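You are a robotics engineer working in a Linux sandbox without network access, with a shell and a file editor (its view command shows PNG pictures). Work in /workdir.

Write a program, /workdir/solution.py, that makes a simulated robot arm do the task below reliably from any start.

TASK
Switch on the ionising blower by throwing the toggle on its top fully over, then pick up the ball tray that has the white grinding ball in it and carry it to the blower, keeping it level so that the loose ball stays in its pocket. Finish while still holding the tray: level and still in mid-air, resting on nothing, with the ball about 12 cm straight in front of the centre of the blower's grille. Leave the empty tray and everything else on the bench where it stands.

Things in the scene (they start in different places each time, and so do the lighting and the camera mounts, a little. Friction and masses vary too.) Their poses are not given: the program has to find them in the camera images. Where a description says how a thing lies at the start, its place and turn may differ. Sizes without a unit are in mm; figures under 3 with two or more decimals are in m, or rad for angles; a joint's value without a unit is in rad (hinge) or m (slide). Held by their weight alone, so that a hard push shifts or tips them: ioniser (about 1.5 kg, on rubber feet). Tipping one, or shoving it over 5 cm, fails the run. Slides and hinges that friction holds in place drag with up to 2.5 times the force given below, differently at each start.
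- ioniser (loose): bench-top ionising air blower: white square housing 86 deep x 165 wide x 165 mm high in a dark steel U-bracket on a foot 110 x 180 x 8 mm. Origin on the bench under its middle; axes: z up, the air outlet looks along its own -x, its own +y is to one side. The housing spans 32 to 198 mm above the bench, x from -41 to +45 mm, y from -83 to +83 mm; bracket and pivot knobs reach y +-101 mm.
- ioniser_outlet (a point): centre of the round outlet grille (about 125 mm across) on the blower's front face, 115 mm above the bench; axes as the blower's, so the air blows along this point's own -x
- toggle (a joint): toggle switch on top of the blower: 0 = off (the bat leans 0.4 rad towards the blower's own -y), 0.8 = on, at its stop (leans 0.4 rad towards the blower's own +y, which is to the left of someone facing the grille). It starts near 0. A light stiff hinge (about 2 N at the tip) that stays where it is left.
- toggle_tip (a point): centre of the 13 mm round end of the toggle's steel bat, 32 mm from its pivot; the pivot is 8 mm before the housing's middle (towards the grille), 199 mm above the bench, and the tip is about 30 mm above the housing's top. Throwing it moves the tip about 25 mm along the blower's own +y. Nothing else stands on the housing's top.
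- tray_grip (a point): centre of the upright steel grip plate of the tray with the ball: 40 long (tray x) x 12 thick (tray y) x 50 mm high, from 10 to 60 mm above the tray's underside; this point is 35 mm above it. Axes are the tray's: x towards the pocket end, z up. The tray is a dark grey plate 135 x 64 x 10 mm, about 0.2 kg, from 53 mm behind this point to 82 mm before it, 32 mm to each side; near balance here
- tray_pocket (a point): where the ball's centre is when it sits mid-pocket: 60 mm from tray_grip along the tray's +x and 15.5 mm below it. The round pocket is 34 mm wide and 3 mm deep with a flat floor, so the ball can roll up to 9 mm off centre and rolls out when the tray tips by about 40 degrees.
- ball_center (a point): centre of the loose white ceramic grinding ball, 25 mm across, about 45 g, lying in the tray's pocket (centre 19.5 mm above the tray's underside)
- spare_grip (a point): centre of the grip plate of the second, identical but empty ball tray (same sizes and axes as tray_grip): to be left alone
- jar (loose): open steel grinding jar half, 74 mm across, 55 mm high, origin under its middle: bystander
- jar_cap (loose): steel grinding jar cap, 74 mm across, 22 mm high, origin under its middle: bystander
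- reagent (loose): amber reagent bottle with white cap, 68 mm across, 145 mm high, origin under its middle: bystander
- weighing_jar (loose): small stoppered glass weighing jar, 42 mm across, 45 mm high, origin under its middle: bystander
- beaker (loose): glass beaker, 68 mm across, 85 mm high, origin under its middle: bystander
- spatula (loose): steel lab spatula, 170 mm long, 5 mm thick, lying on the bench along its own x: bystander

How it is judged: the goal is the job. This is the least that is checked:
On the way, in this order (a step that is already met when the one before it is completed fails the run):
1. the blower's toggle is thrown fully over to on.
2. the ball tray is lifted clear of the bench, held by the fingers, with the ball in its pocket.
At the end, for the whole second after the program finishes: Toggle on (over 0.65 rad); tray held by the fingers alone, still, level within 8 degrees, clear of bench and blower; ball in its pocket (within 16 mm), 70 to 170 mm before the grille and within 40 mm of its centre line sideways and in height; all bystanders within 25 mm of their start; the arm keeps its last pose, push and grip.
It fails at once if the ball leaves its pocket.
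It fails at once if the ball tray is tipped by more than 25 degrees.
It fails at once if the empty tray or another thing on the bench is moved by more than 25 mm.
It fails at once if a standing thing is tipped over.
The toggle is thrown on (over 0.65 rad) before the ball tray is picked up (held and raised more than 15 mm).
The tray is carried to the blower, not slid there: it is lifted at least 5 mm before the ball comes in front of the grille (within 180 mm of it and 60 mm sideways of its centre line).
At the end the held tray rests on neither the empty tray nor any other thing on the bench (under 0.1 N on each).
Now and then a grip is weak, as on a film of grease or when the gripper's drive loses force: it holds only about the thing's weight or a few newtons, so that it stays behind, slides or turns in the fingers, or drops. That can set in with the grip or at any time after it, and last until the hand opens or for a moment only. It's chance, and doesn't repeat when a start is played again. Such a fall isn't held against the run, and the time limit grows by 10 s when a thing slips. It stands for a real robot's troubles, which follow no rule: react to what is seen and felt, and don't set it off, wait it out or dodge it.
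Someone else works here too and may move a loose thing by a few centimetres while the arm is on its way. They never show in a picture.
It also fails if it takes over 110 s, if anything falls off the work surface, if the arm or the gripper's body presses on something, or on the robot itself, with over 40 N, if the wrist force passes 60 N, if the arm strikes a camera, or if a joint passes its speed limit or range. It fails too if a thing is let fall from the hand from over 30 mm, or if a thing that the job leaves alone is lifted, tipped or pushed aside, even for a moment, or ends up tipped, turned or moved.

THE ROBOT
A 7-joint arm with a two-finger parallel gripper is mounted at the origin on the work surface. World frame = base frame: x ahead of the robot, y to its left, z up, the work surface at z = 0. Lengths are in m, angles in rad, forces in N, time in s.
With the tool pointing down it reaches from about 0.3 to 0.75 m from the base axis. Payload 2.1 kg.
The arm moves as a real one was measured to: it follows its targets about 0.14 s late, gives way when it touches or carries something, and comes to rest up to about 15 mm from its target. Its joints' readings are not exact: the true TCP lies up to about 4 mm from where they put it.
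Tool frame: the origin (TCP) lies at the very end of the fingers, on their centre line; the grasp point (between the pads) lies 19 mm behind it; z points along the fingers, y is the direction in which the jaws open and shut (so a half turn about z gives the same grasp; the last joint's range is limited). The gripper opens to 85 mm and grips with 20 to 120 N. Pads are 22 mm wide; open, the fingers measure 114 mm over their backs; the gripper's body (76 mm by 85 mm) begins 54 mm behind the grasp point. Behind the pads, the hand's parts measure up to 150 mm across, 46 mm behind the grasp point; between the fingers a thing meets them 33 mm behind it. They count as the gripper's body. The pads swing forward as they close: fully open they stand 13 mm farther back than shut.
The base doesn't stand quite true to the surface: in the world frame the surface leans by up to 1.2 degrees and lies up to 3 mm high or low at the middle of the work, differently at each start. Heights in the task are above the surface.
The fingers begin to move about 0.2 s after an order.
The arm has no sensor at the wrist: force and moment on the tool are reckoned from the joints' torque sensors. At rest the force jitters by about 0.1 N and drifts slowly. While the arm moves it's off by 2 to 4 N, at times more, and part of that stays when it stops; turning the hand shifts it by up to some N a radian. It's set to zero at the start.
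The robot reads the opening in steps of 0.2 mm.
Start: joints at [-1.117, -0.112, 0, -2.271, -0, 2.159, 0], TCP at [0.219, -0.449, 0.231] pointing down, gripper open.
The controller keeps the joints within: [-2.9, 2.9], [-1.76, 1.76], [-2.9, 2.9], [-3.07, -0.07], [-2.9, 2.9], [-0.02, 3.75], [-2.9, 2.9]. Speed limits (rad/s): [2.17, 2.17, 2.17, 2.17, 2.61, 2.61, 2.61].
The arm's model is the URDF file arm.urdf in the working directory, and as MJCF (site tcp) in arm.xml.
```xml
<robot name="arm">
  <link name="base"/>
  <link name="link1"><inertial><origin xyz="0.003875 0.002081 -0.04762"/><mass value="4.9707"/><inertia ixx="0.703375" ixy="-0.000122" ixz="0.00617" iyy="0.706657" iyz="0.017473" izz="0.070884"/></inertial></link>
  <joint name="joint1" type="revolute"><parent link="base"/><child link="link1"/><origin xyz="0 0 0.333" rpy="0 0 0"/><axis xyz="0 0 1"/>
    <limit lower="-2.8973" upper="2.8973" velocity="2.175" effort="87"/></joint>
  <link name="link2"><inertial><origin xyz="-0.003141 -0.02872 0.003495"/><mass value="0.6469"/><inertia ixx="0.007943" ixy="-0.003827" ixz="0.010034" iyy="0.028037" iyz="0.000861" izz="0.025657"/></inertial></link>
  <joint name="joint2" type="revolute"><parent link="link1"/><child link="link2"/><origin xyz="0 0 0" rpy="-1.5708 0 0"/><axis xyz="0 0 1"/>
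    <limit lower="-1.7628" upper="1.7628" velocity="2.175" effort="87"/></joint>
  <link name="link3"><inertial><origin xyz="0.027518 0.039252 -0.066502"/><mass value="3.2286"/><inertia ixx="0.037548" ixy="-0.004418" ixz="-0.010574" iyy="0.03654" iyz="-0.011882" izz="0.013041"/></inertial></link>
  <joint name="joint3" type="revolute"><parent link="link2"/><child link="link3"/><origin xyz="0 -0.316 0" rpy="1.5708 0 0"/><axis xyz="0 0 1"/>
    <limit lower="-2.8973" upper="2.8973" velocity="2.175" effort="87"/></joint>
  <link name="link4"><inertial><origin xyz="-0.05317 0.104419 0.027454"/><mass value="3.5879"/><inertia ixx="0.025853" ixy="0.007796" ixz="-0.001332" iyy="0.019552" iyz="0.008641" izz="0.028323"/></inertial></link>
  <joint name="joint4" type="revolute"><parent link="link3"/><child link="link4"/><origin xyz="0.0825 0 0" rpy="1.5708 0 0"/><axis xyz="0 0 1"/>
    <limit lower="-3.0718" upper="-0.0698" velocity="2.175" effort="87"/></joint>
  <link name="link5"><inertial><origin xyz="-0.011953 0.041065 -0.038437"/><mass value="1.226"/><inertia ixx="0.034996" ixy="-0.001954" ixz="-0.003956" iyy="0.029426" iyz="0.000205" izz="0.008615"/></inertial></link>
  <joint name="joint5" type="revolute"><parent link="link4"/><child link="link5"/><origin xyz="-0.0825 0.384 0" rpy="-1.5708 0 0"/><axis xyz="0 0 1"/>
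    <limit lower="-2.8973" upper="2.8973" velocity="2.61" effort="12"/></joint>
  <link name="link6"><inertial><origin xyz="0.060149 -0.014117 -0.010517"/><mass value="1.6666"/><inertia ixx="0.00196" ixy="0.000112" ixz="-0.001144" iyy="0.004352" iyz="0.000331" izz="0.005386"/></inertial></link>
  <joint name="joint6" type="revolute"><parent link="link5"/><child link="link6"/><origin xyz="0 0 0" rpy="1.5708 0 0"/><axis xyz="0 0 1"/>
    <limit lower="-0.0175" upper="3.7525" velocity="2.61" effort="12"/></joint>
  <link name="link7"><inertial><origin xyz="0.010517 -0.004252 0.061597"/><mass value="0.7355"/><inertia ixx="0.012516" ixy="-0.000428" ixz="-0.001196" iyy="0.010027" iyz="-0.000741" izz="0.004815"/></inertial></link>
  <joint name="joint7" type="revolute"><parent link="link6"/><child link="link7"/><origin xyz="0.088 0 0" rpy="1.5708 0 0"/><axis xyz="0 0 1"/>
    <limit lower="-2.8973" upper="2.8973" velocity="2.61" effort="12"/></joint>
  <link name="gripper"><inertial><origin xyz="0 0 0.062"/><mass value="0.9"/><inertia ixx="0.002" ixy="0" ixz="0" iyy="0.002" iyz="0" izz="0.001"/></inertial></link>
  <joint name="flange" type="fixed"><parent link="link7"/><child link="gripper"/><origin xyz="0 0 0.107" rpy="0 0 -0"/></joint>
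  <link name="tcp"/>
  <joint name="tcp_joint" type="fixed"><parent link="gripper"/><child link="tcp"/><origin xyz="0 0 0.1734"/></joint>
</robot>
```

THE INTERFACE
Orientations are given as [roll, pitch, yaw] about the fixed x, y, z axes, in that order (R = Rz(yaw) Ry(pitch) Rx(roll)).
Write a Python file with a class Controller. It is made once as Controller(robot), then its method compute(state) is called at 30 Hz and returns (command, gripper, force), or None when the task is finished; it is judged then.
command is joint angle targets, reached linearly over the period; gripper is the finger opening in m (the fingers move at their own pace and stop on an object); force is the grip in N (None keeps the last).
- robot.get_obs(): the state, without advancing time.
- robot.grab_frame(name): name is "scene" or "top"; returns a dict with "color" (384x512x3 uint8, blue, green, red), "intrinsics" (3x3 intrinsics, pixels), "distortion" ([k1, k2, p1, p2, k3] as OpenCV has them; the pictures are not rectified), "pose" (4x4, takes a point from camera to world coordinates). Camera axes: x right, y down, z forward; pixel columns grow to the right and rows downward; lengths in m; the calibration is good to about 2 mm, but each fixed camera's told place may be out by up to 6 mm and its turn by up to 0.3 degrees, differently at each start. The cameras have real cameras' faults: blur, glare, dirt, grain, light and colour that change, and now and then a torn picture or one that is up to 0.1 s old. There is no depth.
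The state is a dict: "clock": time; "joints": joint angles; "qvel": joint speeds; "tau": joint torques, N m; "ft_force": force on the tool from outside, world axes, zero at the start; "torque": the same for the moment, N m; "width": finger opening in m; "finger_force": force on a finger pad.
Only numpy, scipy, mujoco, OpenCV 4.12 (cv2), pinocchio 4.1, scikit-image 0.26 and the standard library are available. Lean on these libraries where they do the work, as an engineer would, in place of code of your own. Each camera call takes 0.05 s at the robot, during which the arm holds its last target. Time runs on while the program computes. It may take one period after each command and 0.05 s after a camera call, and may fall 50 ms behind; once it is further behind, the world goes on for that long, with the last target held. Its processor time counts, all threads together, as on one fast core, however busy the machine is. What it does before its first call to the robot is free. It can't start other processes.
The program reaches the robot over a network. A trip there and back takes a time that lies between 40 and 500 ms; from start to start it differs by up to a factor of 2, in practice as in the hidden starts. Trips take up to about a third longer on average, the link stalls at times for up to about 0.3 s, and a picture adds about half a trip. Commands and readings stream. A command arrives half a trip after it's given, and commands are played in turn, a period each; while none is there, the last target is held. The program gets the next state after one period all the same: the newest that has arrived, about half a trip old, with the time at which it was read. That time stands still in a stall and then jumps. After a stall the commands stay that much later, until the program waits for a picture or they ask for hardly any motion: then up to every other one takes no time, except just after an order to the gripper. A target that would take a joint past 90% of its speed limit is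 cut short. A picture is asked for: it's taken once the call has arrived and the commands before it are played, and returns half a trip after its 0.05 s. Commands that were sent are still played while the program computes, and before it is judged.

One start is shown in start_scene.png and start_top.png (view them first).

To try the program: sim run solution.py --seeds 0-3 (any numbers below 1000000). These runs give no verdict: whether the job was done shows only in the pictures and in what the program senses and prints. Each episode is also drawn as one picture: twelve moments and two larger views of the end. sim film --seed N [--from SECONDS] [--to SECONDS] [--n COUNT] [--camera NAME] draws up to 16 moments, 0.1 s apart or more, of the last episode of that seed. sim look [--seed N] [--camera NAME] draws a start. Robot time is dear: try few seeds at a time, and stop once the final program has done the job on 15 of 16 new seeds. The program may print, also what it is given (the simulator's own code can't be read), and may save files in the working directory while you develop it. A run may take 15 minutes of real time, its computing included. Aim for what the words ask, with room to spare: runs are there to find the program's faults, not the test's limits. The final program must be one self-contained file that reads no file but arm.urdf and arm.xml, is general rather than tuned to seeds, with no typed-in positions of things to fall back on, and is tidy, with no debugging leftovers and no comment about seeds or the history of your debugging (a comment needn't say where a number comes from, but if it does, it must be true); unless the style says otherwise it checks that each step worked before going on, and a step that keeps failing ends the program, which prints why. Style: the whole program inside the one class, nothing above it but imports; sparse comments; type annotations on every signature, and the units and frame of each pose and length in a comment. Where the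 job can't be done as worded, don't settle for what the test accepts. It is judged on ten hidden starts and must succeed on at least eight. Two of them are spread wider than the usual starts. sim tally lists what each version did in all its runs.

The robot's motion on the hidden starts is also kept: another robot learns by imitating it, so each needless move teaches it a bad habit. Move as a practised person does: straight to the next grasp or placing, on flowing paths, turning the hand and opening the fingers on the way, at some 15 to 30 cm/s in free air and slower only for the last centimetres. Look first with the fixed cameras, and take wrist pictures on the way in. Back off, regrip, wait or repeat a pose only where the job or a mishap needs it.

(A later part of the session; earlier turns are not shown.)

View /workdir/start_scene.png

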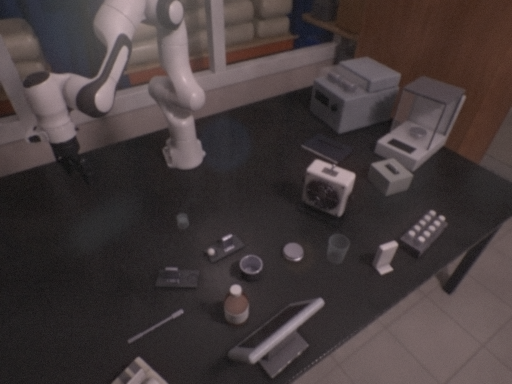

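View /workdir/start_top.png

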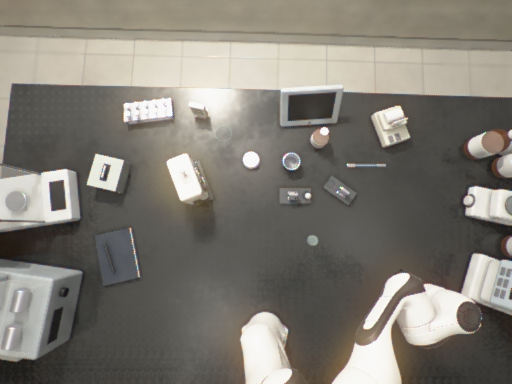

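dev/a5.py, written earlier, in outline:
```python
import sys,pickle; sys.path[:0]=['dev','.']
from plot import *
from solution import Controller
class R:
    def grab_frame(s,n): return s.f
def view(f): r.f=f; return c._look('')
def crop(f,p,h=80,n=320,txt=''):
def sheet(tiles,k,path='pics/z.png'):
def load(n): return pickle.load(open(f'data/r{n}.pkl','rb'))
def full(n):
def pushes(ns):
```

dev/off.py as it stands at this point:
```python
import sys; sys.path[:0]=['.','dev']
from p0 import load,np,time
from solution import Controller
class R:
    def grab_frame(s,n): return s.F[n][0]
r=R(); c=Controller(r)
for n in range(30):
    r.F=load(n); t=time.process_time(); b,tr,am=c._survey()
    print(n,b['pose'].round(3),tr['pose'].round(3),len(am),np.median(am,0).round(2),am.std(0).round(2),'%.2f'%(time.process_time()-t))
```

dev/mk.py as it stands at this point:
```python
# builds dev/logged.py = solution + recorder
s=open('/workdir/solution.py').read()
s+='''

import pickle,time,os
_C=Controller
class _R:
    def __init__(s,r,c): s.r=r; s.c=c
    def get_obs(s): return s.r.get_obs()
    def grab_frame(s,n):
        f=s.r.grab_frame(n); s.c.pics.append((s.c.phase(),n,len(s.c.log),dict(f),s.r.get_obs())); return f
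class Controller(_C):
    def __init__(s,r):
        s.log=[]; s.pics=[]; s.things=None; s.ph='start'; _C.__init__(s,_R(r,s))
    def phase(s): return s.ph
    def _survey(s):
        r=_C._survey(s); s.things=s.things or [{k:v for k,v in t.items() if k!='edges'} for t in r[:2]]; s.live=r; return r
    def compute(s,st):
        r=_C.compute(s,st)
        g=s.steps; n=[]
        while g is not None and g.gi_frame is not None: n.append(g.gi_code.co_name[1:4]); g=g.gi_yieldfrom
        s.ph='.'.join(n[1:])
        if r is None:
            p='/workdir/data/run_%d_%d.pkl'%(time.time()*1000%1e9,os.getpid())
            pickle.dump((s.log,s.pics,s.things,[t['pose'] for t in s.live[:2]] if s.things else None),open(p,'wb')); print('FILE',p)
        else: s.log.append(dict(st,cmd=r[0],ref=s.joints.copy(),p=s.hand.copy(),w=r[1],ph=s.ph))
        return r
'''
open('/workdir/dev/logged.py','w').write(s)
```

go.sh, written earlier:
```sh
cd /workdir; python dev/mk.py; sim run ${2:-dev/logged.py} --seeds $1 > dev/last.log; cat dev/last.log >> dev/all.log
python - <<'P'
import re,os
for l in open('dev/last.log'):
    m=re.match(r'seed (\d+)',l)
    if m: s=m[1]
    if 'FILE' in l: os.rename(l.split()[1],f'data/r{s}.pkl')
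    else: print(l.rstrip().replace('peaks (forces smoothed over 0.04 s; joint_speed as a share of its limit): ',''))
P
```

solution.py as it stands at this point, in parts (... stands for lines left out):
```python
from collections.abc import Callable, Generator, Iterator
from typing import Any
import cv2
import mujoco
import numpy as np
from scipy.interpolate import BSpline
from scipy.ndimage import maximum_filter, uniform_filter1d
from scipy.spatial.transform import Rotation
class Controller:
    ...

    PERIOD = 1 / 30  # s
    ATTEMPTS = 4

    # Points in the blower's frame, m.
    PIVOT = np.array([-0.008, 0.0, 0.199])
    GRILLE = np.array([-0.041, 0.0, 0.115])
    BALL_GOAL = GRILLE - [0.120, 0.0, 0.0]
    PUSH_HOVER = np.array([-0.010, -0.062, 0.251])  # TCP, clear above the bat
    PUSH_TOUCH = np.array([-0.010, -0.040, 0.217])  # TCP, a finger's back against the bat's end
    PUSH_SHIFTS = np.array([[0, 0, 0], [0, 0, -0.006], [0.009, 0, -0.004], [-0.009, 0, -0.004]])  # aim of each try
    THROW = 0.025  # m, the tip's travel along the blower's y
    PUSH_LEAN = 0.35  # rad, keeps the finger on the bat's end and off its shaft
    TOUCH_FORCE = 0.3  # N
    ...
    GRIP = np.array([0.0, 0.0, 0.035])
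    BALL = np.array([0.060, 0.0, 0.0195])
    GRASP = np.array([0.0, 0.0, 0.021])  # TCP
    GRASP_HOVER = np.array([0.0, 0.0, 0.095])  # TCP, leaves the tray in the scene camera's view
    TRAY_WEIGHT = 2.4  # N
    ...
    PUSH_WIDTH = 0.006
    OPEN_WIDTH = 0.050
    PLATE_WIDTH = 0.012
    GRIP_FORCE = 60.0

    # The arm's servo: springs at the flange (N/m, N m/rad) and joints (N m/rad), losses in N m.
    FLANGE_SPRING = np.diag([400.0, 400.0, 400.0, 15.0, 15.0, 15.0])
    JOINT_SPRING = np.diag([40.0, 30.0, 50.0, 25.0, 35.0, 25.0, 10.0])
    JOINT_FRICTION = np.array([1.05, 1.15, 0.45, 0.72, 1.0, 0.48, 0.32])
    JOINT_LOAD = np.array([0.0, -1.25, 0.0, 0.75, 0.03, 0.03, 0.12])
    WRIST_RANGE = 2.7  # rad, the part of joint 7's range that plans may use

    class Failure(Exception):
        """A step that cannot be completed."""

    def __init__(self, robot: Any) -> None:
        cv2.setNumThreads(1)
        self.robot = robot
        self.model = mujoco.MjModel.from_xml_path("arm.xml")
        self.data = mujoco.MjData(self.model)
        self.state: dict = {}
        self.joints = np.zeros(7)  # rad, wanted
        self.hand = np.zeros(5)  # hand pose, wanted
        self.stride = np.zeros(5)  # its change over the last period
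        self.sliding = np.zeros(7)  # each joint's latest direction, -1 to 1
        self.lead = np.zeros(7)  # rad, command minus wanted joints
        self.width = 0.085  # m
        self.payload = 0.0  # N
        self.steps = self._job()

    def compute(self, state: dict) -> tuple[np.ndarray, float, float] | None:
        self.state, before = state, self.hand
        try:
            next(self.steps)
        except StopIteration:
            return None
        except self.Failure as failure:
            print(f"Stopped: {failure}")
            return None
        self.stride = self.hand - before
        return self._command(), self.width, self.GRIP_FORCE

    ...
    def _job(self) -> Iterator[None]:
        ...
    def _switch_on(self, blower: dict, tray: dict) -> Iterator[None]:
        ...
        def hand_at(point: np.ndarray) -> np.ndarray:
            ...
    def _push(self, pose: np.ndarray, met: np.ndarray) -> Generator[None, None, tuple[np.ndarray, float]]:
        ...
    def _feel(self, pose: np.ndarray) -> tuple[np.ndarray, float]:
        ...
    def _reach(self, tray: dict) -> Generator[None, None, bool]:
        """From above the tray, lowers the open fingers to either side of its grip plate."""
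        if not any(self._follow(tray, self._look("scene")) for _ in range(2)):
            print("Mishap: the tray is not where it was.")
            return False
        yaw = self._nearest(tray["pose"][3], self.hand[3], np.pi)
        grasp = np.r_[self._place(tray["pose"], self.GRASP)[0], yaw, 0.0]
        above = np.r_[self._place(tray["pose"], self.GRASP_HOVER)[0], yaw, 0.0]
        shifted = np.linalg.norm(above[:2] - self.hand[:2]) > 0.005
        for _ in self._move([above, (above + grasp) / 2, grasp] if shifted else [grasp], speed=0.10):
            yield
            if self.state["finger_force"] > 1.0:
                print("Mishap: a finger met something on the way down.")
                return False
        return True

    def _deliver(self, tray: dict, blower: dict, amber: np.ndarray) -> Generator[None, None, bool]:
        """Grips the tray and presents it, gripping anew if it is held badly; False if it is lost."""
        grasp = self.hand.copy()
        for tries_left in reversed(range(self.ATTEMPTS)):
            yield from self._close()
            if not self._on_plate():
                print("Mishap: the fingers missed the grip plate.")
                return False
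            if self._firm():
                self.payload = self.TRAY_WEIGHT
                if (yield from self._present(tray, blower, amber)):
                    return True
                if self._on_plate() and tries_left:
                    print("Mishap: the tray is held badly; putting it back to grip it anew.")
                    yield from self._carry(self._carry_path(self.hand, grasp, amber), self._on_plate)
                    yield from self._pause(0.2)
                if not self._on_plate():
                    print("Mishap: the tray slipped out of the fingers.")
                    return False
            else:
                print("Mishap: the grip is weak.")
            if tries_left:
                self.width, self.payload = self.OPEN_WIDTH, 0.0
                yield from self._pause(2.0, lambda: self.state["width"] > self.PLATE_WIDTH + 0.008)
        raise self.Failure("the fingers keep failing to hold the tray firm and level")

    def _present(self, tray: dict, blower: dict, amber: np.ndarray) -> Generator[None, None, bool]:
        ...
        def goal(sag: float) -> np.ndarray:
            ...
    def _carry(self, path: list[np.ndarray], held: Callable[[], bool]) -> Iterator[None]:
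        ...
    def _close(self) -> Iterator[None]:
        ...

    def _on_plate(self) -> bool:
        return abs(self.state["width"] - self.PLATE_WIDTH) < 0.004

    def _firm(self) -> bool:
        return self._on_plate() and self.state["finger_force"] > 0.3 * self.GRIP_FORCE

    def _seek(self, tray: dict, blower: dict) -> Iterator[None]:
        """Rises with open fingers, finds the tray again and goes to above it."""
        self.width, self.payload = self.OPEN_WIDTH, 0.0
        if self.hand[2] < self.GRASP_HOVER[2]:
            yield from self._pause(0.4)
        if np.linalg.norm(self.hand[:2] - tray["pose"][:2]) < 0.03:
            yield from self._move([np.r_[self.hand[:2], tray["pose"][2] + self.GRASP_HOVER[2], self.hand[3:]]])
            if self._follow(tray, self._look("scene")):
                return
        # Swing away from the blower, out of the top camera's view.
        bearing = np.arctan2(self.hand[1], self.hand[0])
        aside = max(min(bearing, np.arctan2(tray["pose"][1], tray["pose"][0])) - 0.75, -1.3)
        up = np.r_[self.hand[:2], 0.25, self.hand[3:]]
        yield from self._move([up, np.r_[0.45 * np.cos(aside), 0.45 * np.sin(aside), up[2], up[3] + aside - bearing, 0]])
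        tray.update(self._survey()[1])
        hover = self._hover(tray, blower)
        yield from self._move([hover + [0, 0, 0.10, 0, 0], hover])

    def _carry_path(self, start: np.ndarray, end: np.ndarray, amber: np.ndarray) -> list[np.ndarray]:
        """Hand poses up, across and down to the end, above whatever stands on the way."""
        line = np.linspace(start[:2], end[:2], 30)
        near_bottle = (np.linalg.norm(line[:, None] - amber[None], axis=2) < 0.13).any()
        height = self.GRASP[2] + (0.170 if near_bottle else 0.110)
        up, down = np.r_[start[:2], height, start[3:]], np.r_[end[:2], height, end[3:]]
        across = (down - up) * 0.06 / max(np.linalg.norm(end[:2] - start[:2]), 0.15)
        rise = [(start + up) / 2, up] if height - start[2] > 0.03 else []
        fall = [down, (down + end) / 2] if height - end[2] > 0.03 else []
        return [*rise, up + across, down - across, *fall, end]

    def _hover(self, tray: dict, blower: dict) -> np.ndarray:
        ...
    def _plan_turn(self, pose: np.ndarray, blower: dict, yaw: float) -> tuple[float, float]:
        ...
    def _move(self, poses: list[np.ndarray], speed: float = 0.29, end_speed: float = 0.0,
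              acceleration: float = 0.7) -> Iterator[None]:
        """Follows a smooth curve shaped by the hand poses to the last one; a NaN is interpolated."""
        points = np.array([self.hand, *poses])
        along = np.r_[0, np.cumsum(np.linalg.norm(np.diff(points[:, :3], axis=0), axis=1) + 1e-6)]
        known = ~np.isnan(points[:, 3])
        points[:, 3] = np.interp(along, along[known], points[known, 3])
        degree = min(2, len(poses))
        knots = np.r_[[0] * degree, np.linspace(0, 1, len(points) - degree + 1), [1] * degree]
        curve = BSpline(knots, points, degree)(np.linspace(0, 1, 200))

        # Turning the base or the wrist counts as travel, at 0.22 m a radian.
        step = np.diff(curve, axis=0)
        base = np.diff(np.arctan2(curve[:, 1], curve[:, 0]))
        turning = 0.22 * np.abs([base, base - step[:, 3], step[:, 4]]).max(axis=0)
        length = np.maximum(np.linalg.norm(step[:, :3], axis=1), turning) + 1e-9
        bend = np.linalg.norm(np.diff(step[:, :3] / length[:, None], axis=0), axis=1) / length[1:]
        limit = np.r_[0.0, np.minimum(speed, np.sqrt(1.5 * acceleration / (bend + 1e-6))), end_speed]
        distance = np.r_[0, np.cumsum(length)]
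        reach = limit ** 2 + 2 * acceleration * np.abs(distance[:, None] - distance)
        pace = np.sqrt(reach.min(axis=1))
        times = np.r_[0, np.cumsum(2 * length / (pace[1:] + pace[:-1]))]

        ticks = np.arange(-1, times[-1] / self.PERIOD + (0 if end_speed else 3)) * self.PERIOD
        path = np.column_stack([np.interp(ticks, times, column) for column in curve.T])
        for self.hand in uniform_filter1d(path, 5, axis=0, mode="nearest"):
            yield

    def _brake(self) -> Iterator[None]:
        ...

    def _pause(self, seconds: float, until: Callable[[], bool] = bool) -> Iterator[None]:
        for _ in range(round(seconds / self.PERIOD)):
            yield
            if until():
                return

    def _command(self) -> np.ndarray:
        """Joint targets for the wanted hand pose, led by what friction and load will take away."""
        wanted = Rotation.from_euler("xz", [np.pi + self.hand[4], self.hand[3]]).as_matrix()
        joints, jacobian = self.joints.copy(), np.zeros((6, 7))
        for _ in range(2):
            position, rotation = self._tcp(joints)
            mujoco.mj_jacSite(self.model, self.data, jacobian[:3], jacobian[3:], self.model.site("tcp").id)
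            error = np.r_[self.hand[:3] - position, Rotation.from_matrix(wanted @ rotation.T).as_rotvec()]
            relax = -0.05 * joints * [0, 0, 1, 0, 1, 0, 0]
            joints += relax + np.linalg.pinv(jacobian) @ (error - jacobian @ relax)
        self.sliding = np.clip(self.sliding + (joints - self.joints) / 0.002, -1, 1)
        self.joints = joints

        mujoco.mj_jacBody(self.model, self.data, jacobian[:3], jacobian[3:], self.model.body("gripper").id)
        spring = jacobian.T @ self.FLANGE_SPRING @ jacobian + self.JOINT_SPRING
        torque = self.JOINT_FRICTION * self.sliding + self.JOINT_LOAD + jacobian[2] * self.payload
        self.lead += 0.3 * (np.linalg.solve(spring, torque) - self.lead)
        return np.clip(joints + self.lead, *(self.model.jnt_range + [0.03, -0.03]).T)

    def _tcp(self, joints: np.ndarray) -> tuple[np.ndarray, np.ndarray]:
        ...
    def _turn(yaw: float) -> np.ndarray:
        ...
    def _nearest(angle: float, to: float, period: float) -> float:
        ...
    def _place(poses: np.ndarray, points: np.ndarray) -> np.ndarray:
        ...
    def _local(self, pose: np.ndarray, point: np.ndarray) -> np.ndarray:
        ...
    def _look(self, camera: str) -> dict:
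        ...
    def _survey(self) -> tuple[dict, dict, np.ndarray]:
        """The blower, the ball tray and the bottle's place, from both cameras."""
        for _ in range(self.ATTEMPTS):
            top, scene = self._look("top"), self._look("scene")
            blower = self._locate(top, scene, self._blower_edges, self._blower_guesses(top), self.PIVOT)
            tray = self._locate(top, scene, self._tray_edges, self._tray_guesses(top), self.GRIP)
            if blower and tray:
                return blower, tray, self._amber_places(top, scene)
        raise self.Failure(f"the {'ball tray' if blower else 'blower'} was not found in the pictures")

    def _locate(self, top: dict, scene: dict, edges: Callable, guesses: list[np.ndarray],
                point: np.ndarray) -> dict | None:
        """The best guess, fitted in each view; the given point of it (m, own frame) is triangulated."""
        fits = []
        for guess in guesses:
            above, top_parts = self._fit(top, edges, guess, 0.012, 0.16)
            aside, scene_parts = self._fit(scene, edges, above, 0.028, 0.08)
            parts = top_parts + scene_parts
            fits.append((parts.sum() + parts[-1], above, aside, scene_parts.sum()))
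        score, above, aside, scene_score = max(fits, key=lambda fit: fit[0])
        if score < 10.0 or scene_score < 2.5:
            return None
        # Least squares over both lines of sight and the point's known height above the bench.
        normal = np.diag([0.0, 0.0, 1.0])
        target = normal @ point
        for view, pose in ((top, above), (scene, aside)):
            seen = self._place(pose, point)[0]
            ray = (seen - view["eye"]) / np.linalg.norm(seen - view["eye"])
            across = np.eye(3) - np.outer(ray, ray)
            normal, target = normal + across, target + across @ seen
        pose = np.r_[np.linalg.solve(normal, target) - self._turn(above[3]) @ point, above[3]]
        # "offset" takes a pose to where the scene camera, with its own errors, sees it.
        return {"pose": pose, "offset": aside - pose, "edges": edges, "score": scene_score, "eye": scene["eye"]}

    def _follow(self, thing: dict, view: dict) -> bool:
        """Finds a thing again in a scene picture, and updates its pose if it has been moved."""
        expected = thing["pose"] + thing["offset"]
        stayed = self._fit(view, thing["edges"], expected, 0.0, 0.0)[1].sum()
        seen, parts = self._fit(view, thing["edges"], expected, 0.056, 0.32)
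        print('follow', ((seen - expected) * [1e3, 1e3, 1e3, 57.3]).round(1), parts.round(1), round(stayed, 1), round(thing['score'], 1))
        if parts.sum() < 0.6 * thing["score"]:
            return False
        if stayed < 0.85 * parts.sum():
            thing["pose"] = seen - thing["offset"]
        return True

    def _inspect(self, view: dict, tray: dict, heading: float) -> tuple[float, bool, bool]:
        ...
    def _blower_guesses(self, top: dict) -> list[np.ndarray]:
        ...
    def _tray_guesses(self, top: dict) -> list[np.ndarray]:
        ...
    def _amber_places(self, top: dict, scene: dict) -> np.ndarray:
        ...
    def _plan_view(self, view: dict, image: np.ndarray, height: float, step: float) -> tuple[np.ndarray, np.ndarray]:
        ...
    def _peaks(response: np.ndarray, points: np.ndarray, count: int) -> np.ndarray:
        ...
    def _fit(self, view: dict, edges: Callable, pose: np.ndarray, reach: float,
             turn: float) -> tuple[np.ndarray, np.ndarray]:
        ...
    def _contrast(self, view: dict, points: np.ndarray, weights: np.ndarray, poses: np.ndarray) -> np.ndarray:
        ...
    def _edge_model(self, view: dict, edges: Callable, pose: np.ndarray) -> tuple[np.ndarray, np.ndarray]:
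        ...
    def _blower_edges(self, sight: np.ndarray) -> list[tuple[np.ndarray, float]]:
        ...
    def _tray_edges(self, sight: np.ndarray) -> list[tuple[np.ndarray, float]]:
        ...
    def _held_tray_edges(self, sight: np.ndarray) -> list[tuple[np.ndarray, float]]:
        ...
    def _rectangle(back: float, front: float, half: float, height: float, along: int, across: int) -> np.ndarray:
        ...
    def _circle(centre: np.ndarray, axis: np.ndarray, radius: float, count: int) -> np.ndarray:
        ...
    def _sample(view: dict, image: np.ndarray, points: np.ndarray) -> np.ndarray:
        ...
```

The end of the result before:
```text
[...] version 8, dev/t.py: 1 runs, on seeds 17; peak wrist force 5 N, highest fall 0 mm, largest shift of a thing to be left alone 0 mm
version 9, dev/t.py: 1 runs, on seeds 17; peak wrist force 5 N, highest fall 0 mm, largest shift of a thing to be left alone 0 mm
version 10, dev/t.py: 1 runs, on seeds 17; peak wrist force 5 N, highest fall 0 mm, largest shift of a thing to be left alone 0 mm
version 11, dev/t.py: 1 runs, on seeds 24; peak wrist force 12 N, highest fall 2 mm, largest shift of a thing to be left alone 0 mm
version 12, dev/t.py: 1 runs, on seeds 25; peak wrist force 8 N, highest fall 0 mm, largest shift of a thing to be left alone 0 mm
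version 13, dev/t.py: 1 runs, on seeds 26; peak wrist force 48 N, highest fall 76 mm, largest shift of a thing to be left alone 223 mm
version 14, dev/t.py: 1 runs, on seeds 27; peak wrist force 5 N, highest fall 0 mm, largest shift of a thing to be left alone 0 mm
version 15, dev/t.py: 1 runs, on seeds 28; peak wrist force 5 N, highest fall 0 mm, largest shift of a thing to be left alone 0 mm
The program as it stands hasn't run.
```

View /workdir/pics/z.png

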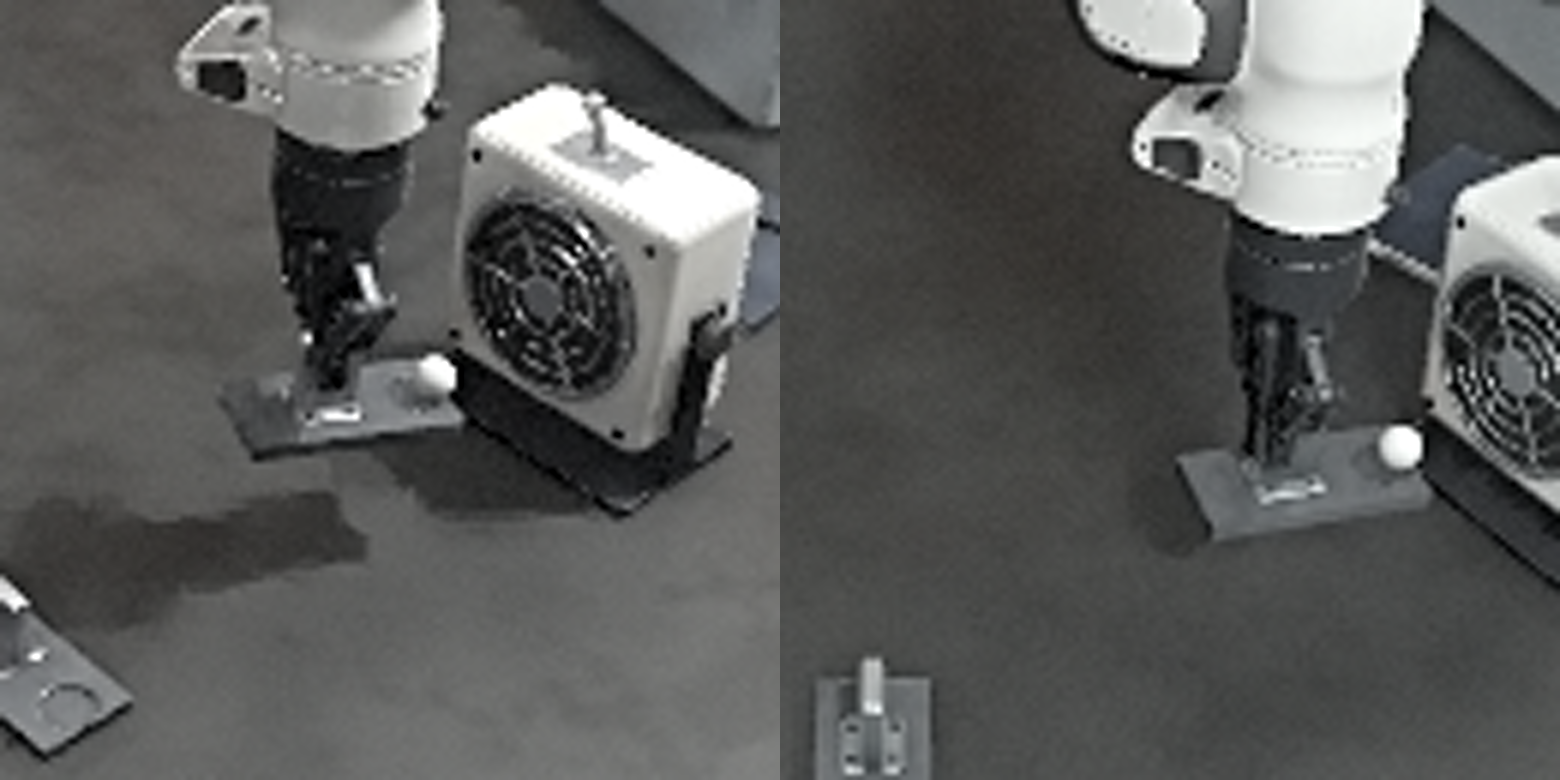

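```bash
cd /workdir; python -c "
import sys; sys.path.insert(0,'dev')
from a5 import *
from scipy.spatial.transform import Rotation
for n in (24,27):
  L,pics,th,fin=load(n); f=pics[-1][3]; st=pics[-1][4]; x=fk(st['joints']); R=d.site_xmat[0].reshape(3,3).copy()
  ig=[k for k,l in enumerate(L) if l['w']==0][0]; h=fin[1][3]+L[-1]['p'][3]-L[ig]['p'][3]
  print(n,'hand tilt',np.degrees(R[:2,2]),'yaw err',np.degrees(np.arctan2(R[1,0],R[0,0])-L[-1]['p'][3])%360)
  for p in (0,.07,.14):
    P=c._place(np.r_[x,h],Rotation.from_euler('y',p).apply([[-.053,-.032,-.02],[.082,-.032,-.02]]))
    u=cv2.projectPoints((P-f['pose'][:3,3])@f['pose'][:3,:3],np.zeros(3),np.zeros(3),f['intrinsics'],f['distortion'])[0][:,0]; print(p,np.degrees(np.arctan2(*(u[1]-u[0])[::-1])))
for n in range(14,24):
  L,pics,th,fin=load(n); fk(pics[-1][4]['joints']); a=np.degrees(d.site_xmat[0].reshape(3,3)[:2,2]); G=[l for l in L if l['finger_force']>20][0]; fk(G['joints']); print(a,np.degrees(d.site_xmat[0].reshape(3,3)[:2,2]),end=' | ')
"
```

```text
24 hand tilt [-0.1  0.1] yaw err 359.9940090831691
0 -10.614398432425066
0.07 -7.382829826399034
0.14 -4.031322971474768
27 hand tilt [-0.2 -0.2] yaw err 359.95975583325
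0 -8.924682544069846
0.07 -5.8331103817429835
0.14 -2.622791274198285
[ 0.  -0.1] [ 0.3 -0. ] | [-0.  -0.1] [ 0.1 -0. ] | [-0.1 -0.1] [ 0.2 -0.1] | [-0.  -0.1] [0.2 0. ] | [-0.  0.] [ 0.1 -0. ] | [-0.  -0.1] [ 0.2 -0. ] | [0. 0.] [ 0.1 -0. ] | [ 0.  -0.1] [ 0.2 -0. ] | [-0.1  0. ] [0.2 0. ] | [ 0.1 -0. ] [ 0.1 -0. ] |
```

```bash
cd /workdir; python - <<'E'
import re
s=open('solution.py').read()
def rep(a,b):
    global s
    assert s.count(a)==1,(s.count(a),a); s=s.replace(a,b)
def cut(a,b,new):
    global s
    i=s.index(a); j=s.index(b,i); s=s[:i]+new+s[j:]
s=re.sub(r"\n *print\('(toggle|follow|inspect)'.*","",s)

cut("    def _seek(","    def _carry_path(",'''    def _seek(self, tray: dict, blower: dict) -> Iterator[None]:
        """Goes back to above the tray with open fingers, first looking for it if it is lost."""
        self.width, self.payload = self.OPEN_WIDTH, 0.0
        if self.hand[2] < self.GRASP_HOVER[2] - 0.02:
            yield from self._pause(0.4)
        if tray["lost_at"] is None:
            yaw = self._nearest(tray["pose"][3], self.hand[3], np.pi)
            yield from self._move([np.r_[self._place(tray["pose"], self.GRASP_HOVER)[0], yaw, 0.0]])
            return
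        # Swing away from the blower, out of the top camera's view.
        x, y = tray["lost_at"]
        bearing = max(np.arctan2(y, x) - 0.75, -1.3)
        swing = bearing - np.arctan2(self.hand[1], self.hand[0])
        aside = np.r_[0.45 * np.cos(bearing), 0.45 * np.sin(bearing), 0.25, self.hand[3] + swing, 0.0]
        yield from self._move([np.r_[self.hand[:2], aside[2], self.hand[3:]], aside])
        found = self._survey()[1]
        if np.linalg.norm(found["pose"][:2] - [x, y]) > 0.12 or found["match"] < 0.7 * tray["match"]:
            raise self.Failure("the tray is not to be seen with the ball in its pocket")
        tray.update(found)
        hover = self._hover(tray, blower)
        yield from self._move([hover + [0, 0, 0.10, 0, 0], hover])

''')
rep('''            print("Mishap: the tray is not where it was.")
''','''            print("Mishap: the tray is not where it was.")
            tray["lost_at"] = tray["pose"][:2]
''')
rep('''                    print("Mishap: the tray slipped out of the fingers.")
''','''                    print("Mishap: the tray slipped out of the fingers.")
                    if np.linalg.norm(self.last_held - grasp[:2]) > 0.02:
                        tray["lost_at"] = self.last_held
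''')
rep('''        self.state, before = state, self.hand
''','''        self.state, before = state, self.hand
        if self._on_plate():
            self.last_held = self._tcp(state["joints"])[0][:2]
''')
rep('''        self.steps = self._job()''','''        self.last_held = np.zeros(2)  # m, world x and y of the TCP when it last had the tray
        self.steps = self._job()''')
rep('''0.06 / max(np.linalg.norm(end[:2] - start[:2]), 0.15)''','''0.09 / max(np.linalg.norm(end[:2] - start[:2]), 0.22)''')
rep("[(start + up) / 2, up]","[(2 * start + up) / 3, up]"); rep("[down, (down + end) / 2]","[down, (down + 2 * end) / 3]")

cut("        curve = BSpline(","        bend = ",'''        curve = BSpline(knots, points, degree)(np.linspace(0, 1, 201))

        # The fastest joint's turning counts as travel, at 0.22 m a radian.
        joints = [self.joints]
        for hand in curve[5::5]:
            joints.append(self._solve(hand, joints[-1]))
            if joints[-1][3] > self.ELBOW_LIMIT or np.linalg.norm(self._tcp(joints[-1])[0] - hand[:3]) > 0.003:
                raise self.Failure("the next place is out of the arm's reach")
        turning = 0.22 * np.repeat(np.abs(np.diff(joints, axis=0)).max(axis=1) / 5, 5)
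        step = np.diff(curve[:, :3], axis=0)
        length = np.maximum(np.linalg.norm(step, axis=1), turning) + 1e-9
''')
rep("np.diff(step[:, :3] / length[:, None], axis=0)","np.diff(step / np.linalg.norm(step, axis=1, keepdims=True).clip(1e-9), axis=0)")
cut("    def _command(self)","        self.sliding = np.clip",'''    def _solve(self, hand: np.ndarray, joints: np.ndarray) -> np.ndarray:
        """Joint angles for a hand pose, from nearby ones, with the arm's twist drawn towards zero."""
        wanted = Rotation.from_euler("xz", [np.pi + hand[4], hand[3]]).as_matrix()
        jacobian = np.zeros((6, 7))
        for _ in range(2):
            position, rotation = self._tcp(joints)
            mujoco.mj_jacSite(self.model, self.data, jacobian[:3], jacobian[3:], self.model.site("tcp").id)
            error = np.r_[hand[:3] - position, cv2.Rodrigues(wanted @ rotation.T)[0].ravel()]
            relax = -0.05 * joints * [0, 0, 1, 0, 1, 0, 0]
            joints = joints + relax + np.linalg.pinv(jacobian) @ (error - jacobian @ relax)
        return joints

    def _command(self) -> np.ndarray:
        """Joint targets for the wanted hand pose, led by what friction and load will take away."""
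        joints = self._solve(self.hand, self.joints)
''')
rep("        mujoco.mj_jacBody(","        jacobian = np.zeros((6, 7))\n        mujoco.mj_jacBody(")
rep("that plans may use\n","that plans may use\n    ELBOW_LIMIT = -0.55  # rad, joint 4 with the arm all but stretched\n")

cut('''            blower = self._locate(top''','''        # Least squares''','''            blower = self._locate(top, scene, self._blower_edges, self._blower_guesses(top), self.PIVOT, [6.0, 0.5])
            tray = self._locate(top, scene, self._tray_edges, self._tray_guesses(top), self.GRIP, [3.0, 1.8, 2.0])
            if blower and tray:
                return blower, tray, self._amber_places(top, scene)
        raise self.Failure(f"the {'tray with the ball in it' if blower else 'blower'} was not found in the pictures")

    def _locate(self, top: dict, scene: dict, edges: Callable, guesses: list[np.ndarray], point: np.ndarray,
                least: list[float]) -> dict | None:
        """The best guess whose outlines score at least so much; a point of it (m, own frame) is triangulated."""
        fits = []
        for guess in guesses:
            above, top_parts = self._fit(top, edges, guess, 0.012, 0.16)
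            aside, scene_parts = self._fit(scene, edges, above, 0.028, 0.08)
            parts = top_parts + scene_parts
            if (parts > least).all():
                fits.append((parts.sum() + parts[-1], above, aside, scene_parts.sum()))
        if not fits:
            return None
        match, above, aside, scene_match = max(fits, key=lambda fit: fit[0])
''')
rep('''"edges": edges, "score": scene_score, "eye": scene["eye"]}''','''"edges": edges, "match": match,
                "scene_match": scene_match, "eye": scene["eye"], "lost_at": None}''')
rep('thing["score"]','thing["scene_match"]')
open('solution.py','w').write(s)
E
cat > dev/kin.py <<'E'
# plan-only check over extreme layouts: joint ranges, speeds, reach, planning time
import sys,time; sys.path[:0]=['.']
import numpy as np
from solution import Controller
rng=np.random.default_rng(0); W=[]; fails=0
for k in range(150):
    c=Controller(None); c.joints=np.array([-1.117,-.112,0,-2.271,0,2.159,0]); p,R=c._tcp(c.joints); c.hand=np.r_[p,-1.117,0]
    B={'pose':np.r_[rng.uniform(.35,.67),rng.uniform(.2,.49),0,np.pi/2+rng.uniform(-.45,.65)],'eye':np.array([1.26,-.47,.95])}
    T={'pose':np.r_[rng.uniform(.33,.66),rng.uniform(-.46,min(.05,B['pose'][1]-.26)),0,rng.uniform(-np.pi,np.pi)]}
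    Q=[];tm=[0]
    def run(g):
        t=time.process_time()
        for i,_ in enumerate(g):
            if i==0: tm.append(time.process_time()-t)
            Q.append(c._command())
    try:
        b=B['pose']; turns=round((np.arctan2(b[1],b[0])-b[3])/np.pi); at=lambda p:np.r_[c._place(b,p)[0],b[3]+turns*np.pi,.35 if turns%2 else -.35]
        run(c._move([at(c.PUSH_HOVER)])); run(c._move([at(c.PUSH_TOUCH-[0,.023,0]),at(c.PUSH_TOUCH+[0,.035,0])],speed=.03))
        back=c.PUSH_TOUCH+[0,.007,.003]; clear,h=at(back+[0,0,.04]),c._hover(T,B); away=(h-clear)[:2]/np.linalg.norm((h-clear)[:2])
        run(c._move([at(back),clear,np.r_[clear[:2]+.16*away,clear[2],np.nan,0],h+[0,0,.06,0,0],h])); run(c._move([h-[0,0,.074,0,0]],speed=.1))
        turn=c._plan_turn(T['pose'],B,c.hand[3])[1]; goal=np.r_[c._place(b,c.BALL_GOAL)[0]+c._turn(T['pose'][3]+turn)@(c.GRASP-c.BALL),c.hand[3]+turn,0]
        run(c._move(c._carry_path(c.hand,goal,np.zeros((0,2))),speed=.22,acceleration=.45))
    except c.Failure as f: print(f,B['pose'].round(2),T['pose'].round(2),len(Q)); continue
    Q=np.array(Q); W.append(np.r_[abs(np.diff(Q,axis=0)).max()*30,abs(Q[:,6]).max(),Q[:,3].min(),Q[:,3].max(),Q[:,5].max(),abs(Q[:,4]).max(),abs(turn),max(tm),len(Q)/30,np.hypot(*goal[:2])])
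np.set_printoptions(precision=3,suppress=True); print(np.min(W,0),np.median(W,0),np.max(W,0),sep='\n')
E
python dev/kin.py; python dev/off.py | wc -l
```

```text
[ 0.693  0.392 -3.042 -2.273  2.308  0.068  0.003  0.006 11.033  0.292]
[ 1.008  1.911 -2.695 -1.718  2.649  0.324  1.614  0.007 13.95   0.553]
[ 1.388  2.641 -2.507 -0.638  2.885  0.473  3.716  0.009 17.7    0.756]
30
```

```bash
cd /workdir; sed -i 's/    BALL_GOAL = GRILLE - \[0.120, 0.0, 0.0\]/    BALL_GOAL = GRILLE + [-0.120, 0.0, 0.004]  # a shade high, for room under the tray/' solution.py; python dev/mk.py
sed -i "s/0<s.k<22: return r\[0\],0.015/0<s.k<19: return r[0],0.03/" dev/inj.txt
for p in "drop 26" "behind 29"; do set -- $p; (cat dev/logged.py; echo "MODE='$1'"; cat dev/inj.txt) > dev/t.py; echo "== $1"; bash dev/go.sh $2 dev/t.py | grep -v "1 run"; done; sed -n 1,330p solution.py; awk 'length>120' solution.py
```

```text
== drop
seed 26: ran (23.65 s, 0.91 s of it while the program computed)
  {'wrist_N': 4.27, 'joint_speed': 0.32}
  printed:
    Mishap: the tray slipped out of the fingers.
    Stopped: the tray with the ball in it was not found in the pictures
seed 26 drawn, picture: /workdir/pics/film_67_26.png
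== behind
seed 29: ran (30.51 s, 0.51 s of it while the program computed)
  {'wrist_N': 13.07, 'joint_speed': 0.36}
  printed:
    Mishap: the tray slipped out of the fingers.
    Mishap: the tray is held badly; putting it back to grip it anew.
    Done: the toggle is on and the ball is held before the grille.
seed 29 drawn, picture: /workdir/pics/film_68_29.png
from collections.abc import Callable, Generator, Iterator
from typing import Any

import cv2
import mujoco
import numpy as np
from scipy.interpolate import BSpline
from scipy.ndimage import maximum_filter, uniform_filter1d
from scipy.spatial.transform import Rotation


class Controller:
    """Throws the blower's toggle, then holds the ball tray in front of its grille.

    Units are m, rad, s and N throughout.
    A thing's pose is [x, y, z, yaw] in the world frame. The blower's frame is on the bench under
    its middle, the tray's is on its underside below the grip plate.
    A hand pose is [x, y, z, yaw, lean] of the TCP in the world frame, fingers down; lean turns
    the hand about its own x axis.
    """

    PERIOD = 1 / 30  # s
    ATTEMPTS = 4

    # Points in the blower's frame, m.
    PIVOT = np.array([-0.008, 0.0, 0.199])
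    GRILLE = np.array([-0.041, 0.0, 0.115])
    BALL_GOAL = GRILLE + [-0.120, 0.0, 0.004]  # a shade high, for room under the tray
    PUSH_HOVER = np.array([-0.010, -0.062, 0.251])  # TCP, clear above the bat
    PUSH_TOUCH = np.array([-0.010, -0.040, 0.217])  # TCP, a finger's back against the bat's end
    PUSH_SHIFTS = np.array([[0, 0, 0], [0, 0, -0.006], [0.009, 0, -0.004], [-0.009, 0, -0.004]])  # aim of each try
    THROW = 0.025  # m, the tip's travel along the blower's y
    PUSH_LEAN = 0.35  # rad, keeps the finger on the bat's end and off its shaft
    TOUCH_FORCE = 0.3  # N

    # Points in the tray's frame, m.
    GRIP = np.array([0.0, 0.0, 0.035])
    BALL = np.array([0.060, 0.0, 0.0195])
    GRASP = np.array([0.0, 0.0, 0.021])  # TCP
    GRASP_HOVER = np.array([0.0, 0.0, 0.095])  # TCP, leaves the tray in the scene camera's view
    TRAY_WEIGHT = 2.4  # N

    # Finger openings, m, and grip, N.
    PUSH_WIDTH = 0.006
    OPEN_WIDTH = 0.050
    PLATE_WIDTH = 0.012
    GRIP_FORCE = 60.0

    # The arm's servo: springs at the flange (N/m, N m/rad) and joints (N m/rad), losses in N m.
    FLANGE_SPRING = np.diag([400.0, 400.0, 400.0, 15.0, 15.0, 15.0])
    JOINT_SPRING = np.diag([40.0, 30.0, 50.0, 25.0, 35.0, 25.0, 10.0])
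    JOINT_FRICTION = np.array([1.05, 1.15, 0.45, 0.72, 1.0, 0.48, 0.32])
    JOINT_LOAD = np.array([0.0, -1.25, 0.0, 0.75, 0.03, 0.03, 0.12])
    WRIST_RANGE = 2.7  # rad, the part of joint 7's range that plans may use
    ELBOW_LIMIT = -0.55  # rad, joint 4 with the arm all but stretched

    class Failure(Exception):
        """A step that cannot be completed."""

    def __init__(self, robot: Any) -> None:
        cv2.setNumThreads(1)
        self.robot = robot
        self.model = mujoco.MjModel.from_xml_path("arm.xml")
        self.data = mujoco.MjData(self.model)
        self.state: dict = {}
        self.joints = np.zeros(7)  # rad, wanted
        self.hand = np.zeros(5)  # hand pose, wanted
        self.stride = np.zeros(5)  # its change over the last period
        self.sliding = np.zeros(7)  # each joint's latest direction, -1 to 1
        self.lead = np.zeros(7)  # rad, command minus wanted joints
        self.width = 0.085  # m
        self.payload = 0.0  # N
        self.last_held = np.zeros(2)  # m, world x and y of the TCP when it last had the tray
        self.steps = self._job()

    def compute(self, state: dict) -> tuple[np.ndarray, float, float] | None:
        self.state, before = state, self.hand
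        if self._on_plate():
            self.last_held = self._tcp(state["joints"])[0][:2]
        try:
            next(self.steps)
        except StopIteration:
            return None
        except self.Failure as failure:
            print(f"Stopped: {failure}")
            return None
        self.stride = self.hand - before
        return self._command(), self.width, self.GRIP_FORCE

    # The job

    def _job(self) -> Iterator[None]:
        self.joints = np.array(self.state["joints"])
        position, rotation = self._tcp(self.joints)
        self.hand = np.r_[position, np.arctan2(rotation[1, 0], rotation[0, 0]), 0.0]
        blower, tray, amber = self._survey()
        yield from self._switch_on(blower, tray)
        for _ in range(self.ATTEMPTS):
            if (yield from self._reach(tray)) and (yield from self._deliver(tray, blower, amber)):
                print("Done: the toggle is on and the ball is held before the grille.")
                return
            yield from self._seek(tray, blower)
        raise self.Failure("the tray could not be picked up and carried")

    def _switch_on(self, blower: dict, tray: dict) -> Iterator[None]:
        """Throws the toggle with the back of a finger and goes on to above the tray."""
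        bearing = np.arctan2(blower["pose"][1], blower["pose"][0])
        turns = round((bearing - blower["pose"][3]) / np.pi)
        lean = self.PUSH_LEAN if turns % 2 else -self.PUSH_LEAN

        def hand_at(point: np.ndarray) -> np.ndarray:
            return np.r_[self._place(blower["pose"], point)[0], blower["pose"][3] + turns * np.pi, lean]

        met = np.full(2, np.inf)
        for shift in self.PUSH_SHIFTS:
            self.width = self.PUSH_WIDTH
            yield from self._move([hand_at(self.PUSH_HOVER)])
            if not any(self._follow(blower, self._look("scene")) for _ in range(3)):
                raise self.Failure("the blower is no longer to be seen")
            start = self.PUSH_TOUCH + shift - [0.0, 0.013, 0.0]
            yield from self._move([hand_at(start - [0, 0.010, 0]), hand_at(start)], speed=0.12, end_speed=0.03)
            met, left = yield from self._push(blower["pose"], met)

            back = self._local(blower["pose"], self.hand[:3]) + [0.0, -0.028, 0.003]
            clear, hover = hand_at(back + [0, 0, 0.04]), self._hover(tray, blower)
            away = (hover - clear)[:2] / np.linalg.norm((hover - clear)[:2])
            beyond = np.r_[clear[:2] + 0.16 * away, clear[2], np.nan, 0.0]
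            onward = self._move([hand_at(back), clear, beyond, hover + [0, 0, 0.06, 0, 0], hover])
            # The bat stays where the finger last touches it on the way back.
            for _ in onward:
                yield
                place, force = self._feel(blower["pose"])
                if force > self.TOUCH_FORCE:
                    left = place[1]
                elif place[2] > back[2] + 0.02:
                    break
            if left - met[0] > self.THROW - 0.0035:
                self.width = self.OPEN_WIDTH
                yield from onward
                return
            print("Mishap: the toggle did not go fully over.")
            met = np.minimum(met, self.PUSH_TOUCH[1] + 0.006)
            yield from self._brake()
        raise self.Failure("the toggle could not be thrown")

    def _push(self, pose: np.ndarray, met: np.ndarray) -> Generator[None, None, tuple[np.ndarray, float]]:
        """Pushes along the blower's y until the toggle's stop is felt.

        Returns the TCP's y in the blower's frame (m) in the readings just before and after the bat
        was first met, earlier pushes included, and at the last touch.
        """
        direction = np.r_[self._turn(pose[3])[:, 1], 0.0, 0.0]
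        touches: list[tuple[float, float]] = []
        free, left, speed = self._feel(pose)[0][1], -np.inf, 0.03  # m, m, m/s
        while True:
            (_, y, _), force = self._feel(pose)
            if force > self.TOUCH_FORCE:
                met, left = np.minimum(met, [free, y]), y
                touches.append((y, force))
            else:
                free = y
            drag = max((felt for at, felt in touches if y - 0.008 < at < y - 0.002), default=min(force, 3.0))
            at_stop = left - met[0] > self.THROW - 0.005 and force > drag + 0.7
            # The arm gives way, so its target has to run past the stop; it creeps from there.
            origin = met.mean() if np.isfinite(met[0]) else self.PUSH_TOUCH[1] + 0.003
            goal = origin + self.THROW + drag / self.FLANGE_SPRING[0, 0]
            remaining = goal - self._local(pose, self.hand[:3])[1]
            if at_stop or left - met[1] > self.THROW + 0.005 or remaining < -0.014 or force > 9.0:
                return met, left
            speed += 0.3 * (np.clip(remaining / 0.2, 0.007, 0.03) - speed)
            self.hand = self.hand + direction * speed * self.PERIOD
            yield

    def _feel(self, pose: np.ndarray) -> tuple[np.ndarray, float]:
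        """The TCP in a thing's frame (m), and the force on one finger (N); the reading is a mean of two."""
        return self._local(pose, self._tcp(self.state["joints"])[0]), 2 * self.state["finger_force"]

    def _reach(self, tray: dict) -> Generator[None, None, bool]:
        """From above the tray, lowers the open fingers to either side of its grip plate."""
        if not any(self._follow(tray, self._look("scene")) for _ in range(2)):
            print("Mishap: the tray is not where it was.")
            tray["lost_at"] = tray["pose"][:2]
            return False
        yaw = self._nearest(tray["pose"][3], self.hand[3], np.pi)
        grasp = np.r_[self._place(tray["pose"], self.GRASP)[0], yaw, 0.0]
        above = np.r_[self._place(tray["pose"], self.GRASP_HOVER)[0], yaw, 0.0]
        shifted = np.linalg.norm(above[:2] - self.hand[:2]) > 0.005
        for _ in self._move([above, (above + grasp) / 2, grasp] if shifted else [grasp], speed=0.10):
            yield
            if self.state["finger_force"] > 1.0:
                print("Mishap: a finger met something on the way down.")
                return False
        return True

    def _deliver(self, tray: dict, blower: dict, amber: np.ndarray) -> Generator[None, None, bool]:
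        """Grips the tray and presents it, gripping anew if it is held badly; False if it is lost."""
        grasp = self.hand.copy()
        for tries_left in reversed(range(self.ATTEMPTS)):
            yield from self._close()
            if not self._on_plate():
                print("Mishap: the fingers missed the grip plate.")
                return False
            if self._firm():
                self.payload = self.TRAY_WEIGHT
                if (yield from self._present(tray, blower, amber)):
                    return True
                if self._on_plate() and tries_left:
                    print("Mishap: the tray is held badly; putting it back to grip it anew.")
                    yield from self._carry(self._carry_path(self.hand, grasp, amber), self._on_plate)
                    yield from self._pause(0.2)
                if not self._on_plate():
                    print("Mishap: the tray slipped out of the fingers.")
                    if np.linalg.norm(self.last_held - grasp[:2]) > 0.02:
                        tray["lost_at"] = self.last_held
                    return False
            else:
                print("Mishap: the grip is weak.")
            if tries_left:
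                self.width, self.payload = self.OPEN_WIDTH, 0.0
                yield from self._pause(2.0, lambda: self.state["width"] > self.PLATE_WIDTH + 0.008)
        raise self.Failure("the fingers keep failing to hold the tray firm and level")

    def _present(self, tray: dict, blower: dict, amber: np.ndarray) -> Generator[None, None, bool]:
        """Carries the gripped tray to the grille; True once it is seen there, level and steady."""
        turn = self._plan_turn(tray["pose"], blower, self.hand[3])[1]
        heading, yaw = tray["pose"][3] + turn, self.hand[3] + turn

        def goal(sag: float) -> np.ndarray:
            ball = self._place(blower["pose"], self.BALL_GOAL)[0]
            return np.r_[ball + self._turn(heading) @ (self.GRASP - self.BALL) + [0, 0, sag], yaw, 0.0]

        path, known_sag = self._carry_path(self.hand, goal(0.0), amber), 0.0
        for _ in range(self.ATTEMPTS):
            yield from self._carry(path, self._firm)
            if not self._firm():
                return False
            if np.linalg.norm(self.hand - path[-1]) > 0.002:
                print("Mishap: the grip weakened for a moment.")
                path = self._carry_path(self.hand, path[-1], amber)
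                continue
            yield from self._pause(0.25)
            view = self._look("scene")
            sag, level, ball_seen = self._inspect(view, tray, heading)
            self._follow(blower, view)
            self.state = self.robot.get_obs()
            still_sliding = known_sag and sag > known_sag + 0.005
            if not self._firm() or not level or still_sliding:
                return False
            known_sag = known_sag or (sag if sag > 0.012 else 0.0)
            path = [goal(known_sag)]
            if ball_seen and np.linalg.norm(path[0][:3] - self.hand[:3]) < 0.010:
                return True
        raise self.Failure("the ball could not be seen in its pocket before the grille")

    def _carry(self, path: list[np.ndarray], held: Callable[[], bool]) -> Iterator[None]:
        """Moves gently enough for the loose ball, and stops early if the hold fails."""
        for _ in self._move(path, speed=0.22, acceleration=0.45):
            yield
            if not held():
                yield from self._brake()
                return

    def _close(self) -> Iterator[None]:
        self.width = 0.0
        yield from self._pause(1.8, lambda: self._firm() or self.state["width"] < self.PLATE_WIDTH / 2)

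    def _on_plate(self) -> bool:
        return abs(self.state["width"] - self.PLATE_WIDTH) < 0.004

    def _firm(self) -> bool:
        return self._on_plate() and self.state["finger_force"] > 0.3 * self.GRIP_FORCE

    def _seek(self, tray: dict, blower: dict) -> Iterator[None]:
        """Goes back to above the tray with open fingers, first looking for it if it is lost."""
        self.width, self.payload = self.OPEN_WIDTH, 0.0
        if self.hand[2] < self.GRASP_HOVER[2] - 0.02:
            yield from self._pause(0.4)
        if tray["lost_at"] is None:
            yaw = self._nearest(tray["pose"][3], self.hand[3], np.pi)
            yield from self._move([np.r_[self._place(tray["pose"], self.GRASP_HOVER)[0], yaw, 0.0]])
            return
        # Swing away from the blower, out of the top camera's view.
        x, y = tray["lost_at"]
        bearing = max(np.arctan2(y, x) - 0.75, -1.3)
        swing = bearing - np.arctan2(self.hand[1], self.hand[0])
        aside = np.r_[0.45 * np.cos(bearing), 0.45 * np.sin(bearing), 0.25, self.hand[3] + swing, 0.0]
        yield from self._move([np.r_[self.hand[:2], aside[2], self.hand[3:]], aside])
        found = self._survey()[1]
        if np.linalg.norm(found["pose"][:2] - [x, y]) > 0.12 or found["match"] < 0.7 * tray["match"]:
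            raise self.Failure("the tray is not to be seen with the ball in its pocket")
        tray.update(found)
        hover = self._hover(tray, blower)
        yield from self._move([hover + [0, 0, 0.10, 0, 0], hover])

    def _carry_path(self, start: np.ndarray, end: np.ndarray, amber: np.ndarray) -> list[np.ndarray]:
        """Hand poses up, across and down to the end, above whatever stands on the way."""
        line = np.linspace(start[:2], end[:2], 30)
        near_bottle = (np.linalg.norm(line[:, None] - amber[None], axis=2) < 0.13).any()
        height = self.GRASP[2] + (0.170 if near_bottle else 0.110)
        up, down = np.r_[start[:2], height, start[3:]], np.r_[end[:2], height, end[3:]]
        across = (down - up) * 0.09 / max(np.linalg.norm(end[:2] - start[:2]), 0.22)
        rise = [(2 * start + up) / 3, up] if height - start[2] > 0.03 else []
        fall = [down, (down + 2 * end) / 3] if height - end[2] > 0.03 else []
        return [*rise, up + across, down - across, *fall, end]

    def _hover(self, tray: dict, blower: dict) -> np.ndarray:
        """The hand pose above the tray that needs the least turning overall."""
        pose = tray["pose"]
        bearing = np.arctan2(pose[1], pose[0])
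        yaws = self._nearest(pose[3], bearing, np.pi) + np.pi * np.array([-1, 0, 1])
        costs = [abs(bearing - yaw - self.joints[6]) + self._plan_turn(pose, blower, yaw)[0]
                 + 100 * max(abs(bearing - yaw) - self.WRIST_RANGE, 0) for yaw in yaws]
        return np.r_[self._place(pose, self.GRASP_HOVER)[0], yaws[np.argmin(costs)], 0.0]

    def _plan_turn(self, pose: np.ndarray, blower: dict, yaw: float) -> tuple[float, float]:
        """Cost and angle (rad) of the turn that leaves the ball towards the blower and in sight."""
        ball = self._place(blower["pose"], self.BALL_GOAL)[0]
        skew = np.tile(np.linspace(-0.8, 0.8, 17), 3)
        turns = self._nearest(blower["pose"][3] - pose[3], 0.0, 2 * np.pi) + skew
        turns += np.repeat([-2 * np.pi, 0.0, 2 * np.pi], 17)
        heading = np.c_[np.cos(pose[3] + turns), np.sin(pose[3] + turns)]
        hand = ball[:2] - self.BALL[0] * heading
        wrist = np.arctan2(hand[:, 1], hand[:, 0]) - yaw - turns
        sight = blower["eye"][:2] - ball[:2]
        hidden = np.maximum(-heading @ sight / np.linalg.norm(sight) - 0.5, 0)
        costs = abs(turns) + 0.5 * abs(skew) + 20 * hidden + 100 * np.maximum(abs(wrist) - self.WRIST_RANGE, 0)
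        return float(costs.min()), float(turns[costs.argmin()])

    # Motion

        bend = np.linalg.norm(np.diff(step / np.linalg.norm(step, axis=1, keepdims=True).clip(1e-9), axis=0), axis=1) / length[1:]
```

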